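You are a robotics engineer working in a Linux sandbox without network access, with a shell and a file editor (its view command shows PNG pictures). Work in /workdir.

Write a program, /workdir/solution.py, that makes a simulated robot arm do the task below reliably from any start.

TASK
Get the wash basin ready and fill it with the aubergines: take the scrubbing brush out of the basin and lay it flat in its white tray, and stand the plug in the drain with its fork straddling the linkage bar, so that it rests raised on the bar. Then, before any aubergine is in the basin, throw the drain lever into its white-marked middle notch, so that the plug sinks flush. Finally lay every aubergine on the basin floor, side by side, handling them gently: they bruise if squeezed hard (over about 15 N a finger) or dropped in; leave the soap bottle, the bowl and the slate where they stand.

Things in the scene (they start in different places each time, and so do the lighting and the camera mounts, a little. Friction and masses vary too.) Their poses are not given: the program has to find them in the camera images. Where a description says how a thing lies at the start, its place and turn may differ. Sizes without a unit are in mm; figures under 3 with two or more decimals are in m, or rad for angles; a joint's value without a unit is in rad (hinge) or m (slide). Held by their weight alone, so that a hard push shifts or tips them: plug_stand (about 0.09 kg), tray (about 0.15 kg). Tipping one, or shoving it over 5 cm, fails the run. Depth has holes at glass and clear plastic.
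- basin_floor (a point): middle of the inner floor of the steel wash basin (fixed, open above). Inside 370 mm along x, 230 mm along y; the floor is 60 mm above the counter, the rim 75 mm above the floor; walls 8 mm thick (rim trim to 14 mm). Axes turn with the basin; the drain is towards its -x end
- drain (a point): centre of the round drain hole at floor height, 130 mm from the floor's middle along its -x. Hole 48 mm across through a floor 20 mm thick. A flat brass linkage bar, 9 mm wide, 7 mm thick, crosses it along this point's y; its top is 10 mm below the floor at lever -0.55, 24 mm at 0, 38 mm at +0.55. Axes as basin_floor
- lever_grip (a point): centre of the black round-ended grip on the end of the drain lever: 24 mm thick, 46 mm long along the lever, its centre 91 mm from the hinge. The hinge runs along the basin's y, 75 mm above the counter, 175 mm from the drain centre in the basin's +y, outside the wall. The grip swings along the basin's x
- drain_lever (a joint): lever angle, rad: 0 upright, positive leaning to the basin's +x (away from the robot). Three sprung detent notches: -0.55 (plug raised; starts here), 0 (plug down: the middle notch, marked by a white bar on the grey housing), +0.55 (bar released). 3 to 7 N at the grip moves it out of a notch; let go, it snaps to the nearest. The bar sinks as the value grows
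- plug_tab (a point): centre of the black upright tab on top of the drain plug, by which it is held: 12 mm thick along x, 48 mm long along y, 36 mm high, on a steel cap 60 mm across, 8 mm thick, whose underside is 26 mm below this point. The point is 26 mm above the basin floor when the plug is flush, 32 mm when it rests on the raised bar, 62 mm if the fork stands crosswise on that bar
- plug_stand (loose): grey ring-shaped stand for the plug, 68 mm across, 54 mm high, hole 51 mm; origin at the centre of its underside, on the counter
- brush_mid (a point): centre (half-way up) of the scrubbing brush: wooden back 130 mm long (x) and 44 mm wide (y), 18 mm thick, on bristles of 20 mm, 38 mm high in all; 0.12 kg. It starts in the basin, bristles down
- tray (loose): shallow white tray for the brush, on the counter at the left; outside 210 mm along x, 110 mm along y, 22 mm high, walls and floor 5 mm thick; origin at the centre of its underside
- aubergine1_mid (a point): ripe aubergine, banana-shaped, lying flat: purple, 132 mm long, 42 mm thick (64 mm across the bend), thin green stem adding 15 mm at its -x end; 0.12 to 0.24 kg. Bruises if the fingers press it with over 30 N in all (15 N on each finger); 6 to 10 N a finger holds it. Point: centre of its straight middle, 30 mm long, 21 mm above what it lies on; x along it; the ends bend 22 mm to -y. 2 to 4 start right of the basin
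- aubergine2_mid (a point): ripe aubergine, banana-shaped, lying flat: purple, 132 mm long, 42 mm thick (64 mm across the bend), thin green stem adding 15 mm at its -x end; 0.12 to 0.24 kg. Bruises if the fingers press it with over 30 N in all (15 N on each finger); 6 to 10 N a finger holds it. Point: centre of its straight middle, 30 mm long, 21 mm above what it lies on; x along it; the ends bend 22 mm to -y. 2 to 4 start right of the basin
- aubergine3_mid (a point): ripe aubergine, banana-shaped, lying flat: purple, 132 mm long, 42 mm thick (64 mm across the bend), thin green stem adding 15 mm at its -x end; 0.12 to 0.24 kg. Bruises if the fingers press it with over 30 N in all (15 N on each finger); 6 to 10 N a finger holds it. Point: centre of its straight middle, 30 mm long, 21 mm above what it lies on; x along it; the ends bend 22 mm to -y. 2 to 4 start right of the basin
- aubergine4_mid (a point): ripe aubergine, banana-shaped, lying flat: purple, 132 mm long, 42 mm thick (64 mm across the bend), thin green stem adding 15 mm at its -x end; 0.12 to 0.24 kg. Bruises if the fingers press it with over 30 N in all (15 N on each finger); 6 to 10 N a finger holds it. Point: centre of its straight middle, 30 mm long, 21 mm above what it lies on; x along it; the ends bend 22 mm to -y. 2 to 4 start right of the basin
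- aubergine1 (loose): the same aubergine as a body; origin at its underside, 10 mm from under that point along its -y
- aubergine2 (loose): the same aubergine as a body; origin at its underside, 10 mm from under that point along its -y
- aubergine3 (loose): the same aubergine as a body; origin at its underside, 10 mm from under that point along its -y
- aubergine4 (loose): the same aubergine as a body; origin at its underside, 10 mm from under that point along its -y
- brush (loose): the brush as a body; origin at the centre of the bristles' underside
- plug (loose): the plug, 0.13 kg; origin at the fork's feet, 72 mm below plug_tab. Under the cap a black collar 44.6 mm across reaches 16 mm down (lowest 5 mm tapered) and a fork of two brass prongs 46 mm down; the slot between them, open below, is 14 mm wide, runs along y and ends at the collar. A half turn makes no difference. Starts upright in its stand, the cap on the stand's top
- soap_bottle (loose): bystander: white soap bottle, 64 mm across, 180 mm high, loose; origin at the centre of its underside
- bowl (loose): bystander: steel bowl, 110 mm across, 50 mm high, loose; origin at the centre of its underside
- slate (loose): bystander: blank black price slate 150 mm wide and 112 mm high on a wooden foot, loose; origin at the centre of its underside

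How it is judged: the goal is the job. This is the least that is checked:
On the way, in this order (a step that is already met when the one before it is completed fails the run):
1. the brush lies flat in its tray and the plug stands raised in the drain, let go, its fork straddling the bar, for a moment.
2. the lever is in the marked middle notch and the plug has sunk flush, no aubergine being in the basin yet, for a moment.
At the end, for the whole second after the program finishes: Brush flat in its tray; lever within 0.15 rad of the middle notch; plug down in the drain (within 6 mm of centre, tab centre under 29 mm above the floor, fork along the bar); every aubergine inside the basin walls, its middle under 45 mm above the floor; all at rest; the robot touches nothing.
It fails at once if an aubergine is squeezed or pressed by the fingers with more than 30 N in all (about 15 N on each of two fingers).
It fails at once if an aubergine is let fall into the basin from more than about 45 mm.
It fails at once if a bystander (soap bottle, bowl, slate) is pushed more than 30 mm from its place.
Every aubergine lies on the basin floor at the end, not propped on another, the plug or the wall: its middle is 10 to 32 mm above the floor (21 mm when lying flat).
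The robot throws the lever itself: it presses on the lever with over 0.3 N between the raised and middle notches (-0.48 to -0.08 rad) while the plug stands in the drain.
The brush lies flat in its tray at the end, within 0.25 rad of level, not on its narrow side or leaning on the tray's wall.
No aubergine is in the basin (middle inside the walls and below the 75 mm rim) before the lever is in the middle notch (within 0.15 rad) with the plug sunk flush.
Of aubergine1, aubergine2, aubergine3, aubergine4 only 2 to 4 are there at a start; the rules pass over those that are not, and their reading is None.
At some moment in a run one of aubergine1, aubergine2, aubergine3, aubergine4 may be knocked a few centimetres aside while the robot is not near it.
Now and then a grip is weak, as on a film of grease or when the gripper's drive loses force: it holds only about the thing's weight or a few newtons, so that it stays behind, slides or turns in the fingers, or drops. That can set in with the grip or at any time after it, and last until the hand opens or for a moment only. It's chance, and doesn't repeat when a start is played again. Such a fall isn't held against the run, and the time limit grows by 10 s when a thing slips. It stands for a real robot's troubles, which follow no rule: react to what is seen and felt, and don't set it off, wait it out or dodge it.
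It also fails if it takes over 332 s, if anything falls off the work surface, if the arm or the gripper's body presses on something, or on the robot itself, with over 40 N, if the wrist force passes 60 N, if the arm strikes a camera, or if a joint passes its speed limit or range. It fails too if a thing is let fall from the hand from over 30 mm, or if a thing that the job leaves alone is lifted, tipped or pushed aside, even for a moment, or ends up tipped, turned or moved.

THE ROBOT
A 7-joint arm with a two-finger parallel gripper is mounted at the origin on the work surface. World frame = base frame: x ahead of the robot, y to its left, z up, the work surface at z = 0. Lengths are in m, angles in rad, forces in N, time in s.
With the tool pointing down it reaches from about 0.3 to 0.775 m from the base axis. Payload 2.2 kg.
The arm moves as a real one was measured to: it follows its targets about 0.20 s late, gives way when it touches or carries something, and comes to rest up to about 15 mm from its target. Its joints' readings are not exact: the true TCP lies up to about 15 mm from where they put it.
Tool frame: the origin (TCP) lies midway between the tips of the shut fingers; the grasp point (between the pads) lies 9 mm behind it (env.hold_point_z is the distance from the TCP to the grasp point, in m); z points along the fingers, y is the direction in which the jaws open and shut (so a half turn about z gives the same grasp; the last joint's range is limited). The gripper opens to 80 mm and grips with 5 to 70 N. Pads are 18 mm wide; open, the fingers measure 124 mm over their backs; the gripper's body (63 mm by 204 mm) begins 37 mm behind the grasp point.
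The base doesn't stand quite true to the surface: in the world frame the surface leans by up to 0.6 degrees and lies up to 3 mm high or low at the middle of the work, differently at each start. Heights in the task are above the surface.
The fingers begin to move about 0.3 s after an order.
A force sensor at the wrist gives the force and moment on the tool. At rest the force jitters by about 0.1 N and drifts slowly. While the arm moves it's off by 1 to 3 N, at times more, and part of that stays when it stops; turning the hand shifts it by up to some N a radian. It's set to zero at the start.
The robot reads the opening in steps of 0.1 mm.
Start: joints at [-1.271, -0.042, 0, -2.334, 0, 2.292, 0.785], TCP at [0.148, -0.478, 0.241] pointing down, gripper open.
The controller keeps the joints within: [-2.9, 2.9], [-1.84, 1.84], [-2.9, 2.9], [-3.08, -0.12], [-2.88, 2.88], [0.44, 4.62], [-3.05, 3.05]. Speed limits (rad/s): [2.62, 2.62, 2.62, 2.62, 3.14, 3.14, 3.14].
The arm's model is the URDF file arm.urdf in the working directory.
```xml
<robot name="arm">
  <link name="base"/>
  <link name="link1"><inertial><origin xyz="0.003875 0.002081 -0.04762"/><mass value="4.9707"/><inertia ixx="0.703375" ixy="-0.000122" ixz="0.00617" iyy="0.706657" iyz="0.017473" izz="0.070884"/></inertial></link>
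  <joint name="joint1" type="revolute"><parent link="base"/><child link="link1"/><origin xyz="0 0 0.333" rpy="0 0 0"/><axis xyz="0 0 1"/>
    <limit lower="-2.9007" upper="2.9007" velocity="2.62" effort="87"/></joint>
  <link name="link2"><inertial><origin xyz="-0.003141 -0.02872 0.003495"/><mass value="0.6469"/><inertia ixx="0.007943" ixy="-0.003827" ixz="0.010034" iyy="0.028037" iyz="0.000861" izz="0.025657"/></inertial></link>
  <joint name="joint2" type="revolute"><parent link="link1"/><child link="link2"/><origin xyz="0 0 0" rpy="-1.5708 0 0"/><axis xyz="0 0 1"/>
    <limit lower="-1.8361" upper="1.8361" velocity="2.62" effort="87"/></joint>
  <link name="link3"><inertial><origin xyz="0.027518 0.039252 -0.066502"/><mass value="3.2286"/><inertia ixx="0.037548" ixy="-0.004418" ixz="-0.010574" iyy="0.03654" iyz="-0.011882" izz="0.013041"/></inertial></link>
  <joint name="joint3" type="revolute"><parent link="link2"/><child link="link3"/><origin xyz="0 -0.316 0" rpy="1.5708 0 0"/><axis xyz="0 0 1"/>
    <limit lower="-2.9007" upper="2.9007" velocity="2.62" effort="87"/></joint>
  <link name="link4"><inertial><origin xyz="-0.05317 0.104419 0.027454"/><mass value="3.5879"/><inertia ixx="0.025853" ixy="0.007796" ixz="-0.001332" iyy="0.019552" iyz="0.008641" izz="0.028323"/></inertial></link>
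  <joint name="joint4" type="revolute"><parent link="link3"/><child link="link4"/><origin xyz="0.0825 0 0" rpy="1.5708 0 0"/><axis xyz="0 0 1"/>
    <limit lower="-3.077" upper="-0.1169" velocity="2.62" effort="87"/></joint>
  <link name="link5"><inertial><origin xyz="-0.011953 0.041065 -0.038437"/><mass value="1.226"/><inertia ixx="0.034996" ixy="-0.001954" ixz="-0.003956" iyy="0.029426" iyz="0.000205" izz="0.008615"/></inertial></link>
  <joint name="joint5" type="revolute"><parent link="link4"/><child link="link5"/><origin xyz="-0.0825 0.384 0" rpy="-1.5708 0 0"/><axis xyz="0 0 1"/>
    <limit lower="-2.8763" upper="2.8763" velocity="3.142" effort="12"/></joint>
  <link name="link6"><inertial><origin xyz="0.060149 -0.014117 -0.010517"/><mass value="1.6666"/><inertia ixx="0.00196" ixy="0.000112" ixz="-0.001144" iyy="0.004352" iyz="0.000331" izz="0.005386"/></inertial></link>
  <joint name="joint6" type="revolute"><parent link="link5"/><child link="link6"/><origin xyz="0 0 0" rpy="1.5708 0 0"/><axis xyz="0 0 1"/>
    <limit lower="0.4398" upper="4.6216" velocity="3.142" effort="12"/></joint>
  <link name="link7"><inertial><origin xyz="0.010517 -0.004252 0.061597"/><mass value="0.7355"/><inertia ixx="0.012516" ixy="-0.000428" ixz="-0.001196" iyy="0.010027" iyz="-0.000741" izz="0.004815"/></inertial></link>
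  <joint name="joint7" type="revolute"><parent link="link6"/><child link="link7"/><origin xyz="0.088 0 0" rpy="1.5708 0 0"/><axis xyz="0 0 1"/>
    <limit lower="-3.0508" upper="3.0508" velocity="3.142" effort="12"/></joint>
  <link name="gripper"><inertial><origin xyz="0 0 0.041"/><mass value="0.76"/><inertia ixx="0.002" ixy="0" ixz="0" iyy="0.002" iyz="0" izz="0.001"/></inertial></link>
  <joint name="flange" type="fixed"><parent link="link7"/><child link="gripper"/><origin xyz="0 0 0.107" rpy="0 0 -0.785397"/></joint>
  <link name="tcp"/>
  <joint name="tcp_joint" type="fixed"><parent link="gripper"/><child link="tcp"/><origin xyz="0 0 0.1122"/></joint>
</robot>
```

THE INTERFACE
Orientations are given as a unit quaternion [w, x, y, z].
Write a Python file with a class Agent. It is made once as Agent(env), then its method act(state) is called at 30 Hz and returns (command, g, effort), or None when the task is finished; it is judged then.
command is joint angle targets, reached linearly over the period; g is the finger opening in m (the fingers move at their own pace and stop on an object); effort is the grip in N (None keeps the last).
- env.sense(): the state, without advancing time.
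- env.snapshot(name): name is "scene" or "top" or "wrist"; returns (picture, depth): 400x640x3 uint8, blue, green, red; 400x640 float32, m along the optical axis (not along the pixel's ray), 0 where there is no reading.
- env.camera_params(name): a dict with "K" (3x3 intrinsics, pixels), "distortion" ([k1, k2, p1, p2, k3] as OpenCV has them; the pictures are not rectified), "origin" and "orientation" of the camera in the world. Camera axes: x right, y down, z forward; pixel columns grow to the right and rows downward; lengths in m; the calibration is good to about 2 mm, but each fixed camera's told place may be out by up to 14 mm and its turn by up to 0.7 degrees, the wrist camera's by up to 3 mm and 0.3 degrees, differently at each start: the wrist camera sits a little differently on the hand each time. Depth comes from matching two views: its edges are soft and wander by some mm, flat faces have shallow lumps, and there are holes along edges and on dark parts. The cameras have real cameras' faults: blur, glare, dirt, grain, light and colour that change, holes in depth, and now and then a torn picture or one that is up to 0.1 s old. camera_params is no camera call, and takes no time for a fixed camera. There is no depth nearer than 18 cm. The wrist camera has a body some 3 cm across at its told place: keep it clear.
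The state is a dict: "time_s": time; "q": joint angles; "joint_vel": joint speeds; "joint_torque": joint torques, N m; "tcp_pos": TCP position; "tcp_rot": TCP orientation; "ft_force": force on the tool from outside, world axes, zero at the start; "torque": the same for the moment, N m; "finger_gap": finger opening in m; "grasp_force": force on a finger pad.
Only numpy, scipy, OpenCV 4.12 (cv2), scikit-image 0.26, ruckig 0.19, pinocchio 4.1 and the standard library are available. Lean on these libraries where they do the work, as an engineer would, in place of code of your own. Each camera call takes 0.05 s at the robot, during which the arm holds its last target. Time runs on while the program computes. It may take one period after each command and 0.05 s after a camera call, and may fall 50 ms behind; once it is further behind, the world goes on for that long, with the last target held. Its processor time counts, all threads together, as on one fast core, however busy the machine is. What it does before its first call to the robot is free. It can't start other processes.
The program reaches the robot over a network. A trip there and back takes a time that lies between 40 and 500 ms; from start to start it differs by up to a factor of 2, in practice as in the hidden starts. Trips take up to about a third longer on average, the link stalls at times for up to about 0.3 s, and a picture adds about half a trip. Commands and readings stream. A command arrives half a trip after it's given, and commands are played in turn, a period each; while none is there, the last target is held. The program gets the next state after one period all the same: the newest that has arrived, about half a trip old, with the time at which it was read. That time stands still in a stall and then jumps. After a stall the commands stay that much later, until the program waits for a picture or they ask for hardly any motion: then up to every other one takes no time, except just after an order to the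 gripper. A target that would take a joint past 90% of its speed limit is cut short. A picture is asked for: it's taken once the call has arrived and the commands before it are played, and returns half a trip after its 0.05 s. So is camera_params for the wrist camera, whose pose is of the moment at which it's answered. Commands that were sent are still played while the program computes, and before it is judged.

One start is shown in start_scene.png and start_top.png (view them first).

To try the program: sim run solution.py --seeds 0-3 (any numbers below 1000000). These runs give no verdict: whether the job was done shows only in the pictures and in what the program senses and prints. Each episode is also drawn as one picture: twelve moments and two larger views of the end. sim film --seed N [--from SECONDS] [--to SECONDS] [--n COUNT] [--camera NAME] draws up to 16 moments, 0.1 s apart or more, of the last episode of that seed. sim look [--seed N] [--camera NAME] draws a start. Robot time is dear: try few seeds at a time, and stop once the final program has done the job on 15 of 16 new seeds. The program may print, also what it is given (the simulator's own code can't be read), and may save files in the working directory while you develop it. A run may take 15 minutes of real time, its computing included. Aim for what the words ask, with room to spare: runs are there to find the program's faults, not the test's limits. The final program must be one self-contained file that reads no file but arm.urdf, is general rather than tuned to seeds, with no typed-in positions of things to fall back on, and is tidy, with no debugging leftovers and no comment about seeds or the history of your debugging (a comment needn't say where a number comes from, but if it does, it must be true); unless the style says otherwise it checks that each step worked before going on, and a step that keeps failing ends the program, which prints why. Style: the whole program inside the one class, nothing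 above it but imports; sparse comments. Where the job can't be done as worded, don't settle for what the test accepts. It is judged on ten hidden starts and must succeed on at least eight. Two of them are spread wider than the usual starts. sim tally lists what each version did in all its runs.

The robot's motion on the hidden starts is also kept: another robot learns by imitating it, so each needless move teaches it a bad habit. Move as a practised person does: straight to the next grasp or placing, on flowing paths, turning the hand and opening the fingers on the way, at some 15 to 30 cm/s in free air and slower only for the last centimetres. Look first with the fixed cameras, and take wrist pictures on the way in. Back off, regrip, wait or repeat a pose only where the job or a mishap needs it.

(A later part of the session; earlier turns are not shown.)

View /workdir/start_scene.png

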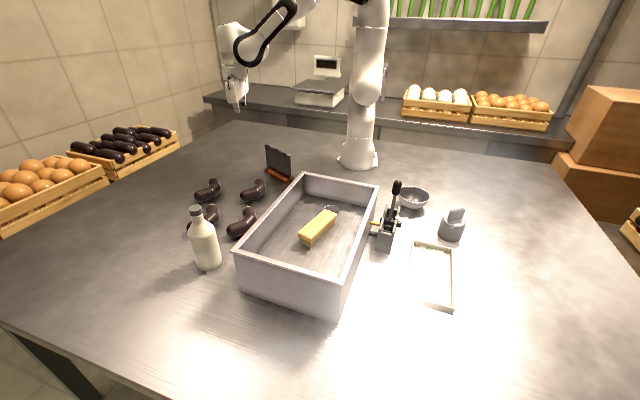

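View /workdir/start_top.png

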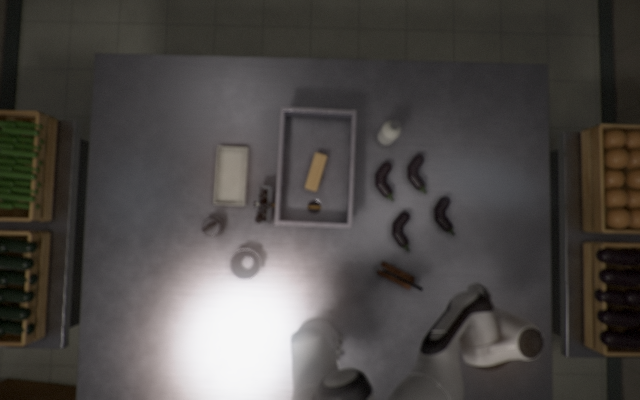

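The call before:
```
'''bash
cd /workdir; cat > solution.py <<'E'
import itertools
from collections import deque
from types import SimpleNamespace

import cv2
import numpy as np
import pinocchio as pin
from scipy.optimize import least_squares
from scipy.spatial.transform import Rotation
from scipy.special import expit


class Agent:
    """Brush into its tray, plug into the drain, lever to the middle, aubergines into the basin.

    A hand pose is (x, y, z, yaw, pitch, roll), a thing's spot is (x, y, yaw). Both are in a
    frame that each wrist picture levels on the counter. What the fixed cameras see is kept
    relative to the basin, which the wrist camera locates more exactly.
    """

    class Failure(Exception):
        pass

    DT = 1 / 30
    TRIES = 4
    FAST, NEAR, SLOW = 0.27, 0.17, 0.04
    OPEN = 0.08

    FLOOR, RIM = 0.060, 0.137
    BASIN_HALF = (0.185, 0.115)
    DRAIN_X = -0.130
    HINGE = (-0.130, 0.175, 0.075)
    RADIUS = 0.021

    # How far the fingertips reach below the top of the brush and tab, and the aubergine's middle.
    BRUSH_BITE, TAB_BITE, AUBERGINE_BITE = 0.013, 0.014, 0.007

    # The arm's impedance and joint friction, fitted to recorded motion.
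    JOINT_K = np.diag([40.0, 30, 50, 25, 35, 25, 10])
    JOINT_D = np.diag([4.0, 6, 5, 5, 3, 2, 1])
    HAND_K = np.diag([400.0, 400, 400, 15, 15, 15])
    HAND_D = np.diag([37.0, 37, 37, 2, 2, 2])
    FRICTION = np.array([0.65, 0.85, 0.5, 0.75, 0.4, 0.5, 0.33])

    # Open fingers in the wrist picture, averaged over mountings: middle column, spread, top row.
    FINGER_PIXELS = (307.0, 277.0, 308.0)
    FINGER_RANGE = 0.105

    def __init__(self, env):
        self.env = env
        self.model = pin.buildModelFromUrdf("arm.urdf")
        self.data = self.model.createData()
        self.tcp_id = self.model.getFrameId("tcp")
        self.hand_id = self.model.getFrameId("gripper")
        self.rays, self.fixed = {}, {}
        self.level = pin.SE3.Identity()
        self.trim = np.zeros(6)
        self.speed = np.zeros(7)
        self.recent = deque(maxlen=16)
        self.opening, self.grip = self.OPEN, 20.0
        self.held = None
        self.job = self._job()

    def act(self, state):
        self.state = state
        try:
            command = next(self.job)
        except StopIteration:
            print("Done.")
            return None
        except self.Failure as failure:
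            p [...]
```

View /workdir/a.png

```text
   match 0.69 7 ms   match 0.76 3 ms   match 0.85 12 ms   match 0.95 4 ms   match [0.911 0.904 0.901 0.559 0.527 0.5   0.492] 11 ms
 0.2 [ 0.554  0.047 -0.084] [-0.002 -0.     0.017] [0.027 0.023 0.384] [0.008 0.351 0.05 ] [-0.179  0.333 -2.472] 3 1520
   match 0.66 7 ms   match 0.82 3 ms   match 0.85 12 ms   match 0.92 3 ms   match [0.968 0.93  0.922 0.853 0.571 0.57  0.566] 15 ms
 0.21 [0.553 0.12  0.11 ] [ 0.02  -0.018  0.001] [ 0.038 -0.017  2.74 ] [0.074 0.217 0.   ] [-0.143  0.359  1.243] 4 1487
   match 0.71 7 ms   match 0.81 3 ms   match 0.78 12 ms   match 0.93 4 ms   match [0.929 0.917 0.865 0.572 0.499 0.485 0.485] 11 ms
 0.18 [ 0.573  0.026 -0.098] [-0.009  0.007 -0.001] [ 0.019 -0.008  0.548] [0.023 0.323 0.05 ] [-0.145  0.283  1.329] 3 1473
   match 0.72 7 ms   match 0.81 3 ms   match 0.84 12 ms   match 0.93 4 ms   match [0.923 0.92  0.878 0.852 0.564 0.54  0.539] 11 ms
 0.2 [ 0.64   0.007 -0.103] [ 0.007 -0.     0.004] [0.038 0.04  0.553] [-0.058  0.325  0.2  ] [-0.238  0.312  1.339] 4 1504
   match 0.75 6 ms   match 0.89 3 ms   match 0.92 12 ms   match 0.91 4 ms   match [0.907 0.878 0.529 0.514 0.506 0.452 0.336] 11 ms
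 0.17 [0.62  0.009 0.039] [0.008 0.018 0.005] [ 0.019 -0.006  0.261] [-0.011  0.319  0.15 ] [-0.163  0.32   1.741] 2 1457
   match 0.75 6 ms   match 0.76 3 ms   match 0.81 11 ms   match 0.83 3 ms   match [0.917 0.854 0.613 0.516 0.458 0.444 0.363] 11 ms
 0.18 [ 0.589  0.073 -0.035] [ 0.012 -0.002  0.016] [-0.021 -0.037  0.035] [-0.026  0.287 -0.05 ] [-0.187  0.262  2.532] 2 1479
   match 0.77 6 ms   match 0.67 3 ms   match 0.73 11 ms   match 0.95 5 ms   match [0.92  0.885 0.864 0.589 0.56  0.554 0.479] 12 ms
 0.18 [0.636 0.057 0.032] [0.019 0.01  0.008] [0.024 0.019 0.268] [-0.018  0.27  -0.2  ] [-0.188  0.301 -2.987] 3 1488
   match 0.69 7 ms   match 0.84 3 ms   match 0.87 13 ms   match 0.95 3 ms   match [0.913 0.883 0.579 0.542 0.495 0.44  0.343] 12 ms
 0.18 [0.553 0.053 0.055] [0.015 0.006 0.002] [-0.051  0.007  2.945] [0.047 0.279 0.1  ] [-0.135  0.354  1.798] 2 1532
   match 0.75 7 ms   match 0.85 3 ms   match 0.78 13 ms   match 0.92 6 ms   match [0.931 0.909 0.909 0.909 0.602 0.545 0.53 ] 11 ms
 0.21 [ 0.578  0.021 -0.056] [-0.002  0.013 -0.018] [-0.001  0.005  0.656] [ 0.047  0.281 -0.05 ] [-0.143  0.301  1.022] 4 1514
   match 0.68 7 ms   match 0.81 3 ms   match 0.72 13 ms   match 0.9 5 ms   match [0.909 0.901 0.56  0.517 0.495 0.475 0.308] 12 ms
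 0.19 [0.619 0.041 0.069] [-0.014  0.    -0.003] [0.044 0.037 2.931] [ 0.039  0.299 -0.15 ] [-0.154  0.391 -2.851] 2 1492
   match 0.72 7 ms   match 0.89 3 ms   match 0.78 12 ms   match 0.93 4 ms   match [0.943 0.918 0.894 0.883 0.567 0.544 0.541] 11 ms
 0.19 [ 0.63   0.071 -0.083] [ 0.011  0.008 -0.012] [0.031 0.028 2.783] [-0.076  0.291 -0.05 ] [-0.274  0.269  1.709] 4 1510
   match 0.73 7 ms   match 0.9 3 ms   match 0.74 12 ms   match 0.94 3 ms   match [0.939 0.938 0.919 0.907 0.565 0.553 0.547] 14 ms
 0.21 [0.568 0.035 0.045] [ 0.018 -0.007  0.004] [0.051 0.019 2.955] [ 0.017  0.304 -0.2  ] [-0.142  0.361 -2.52 ] 4 1400
```

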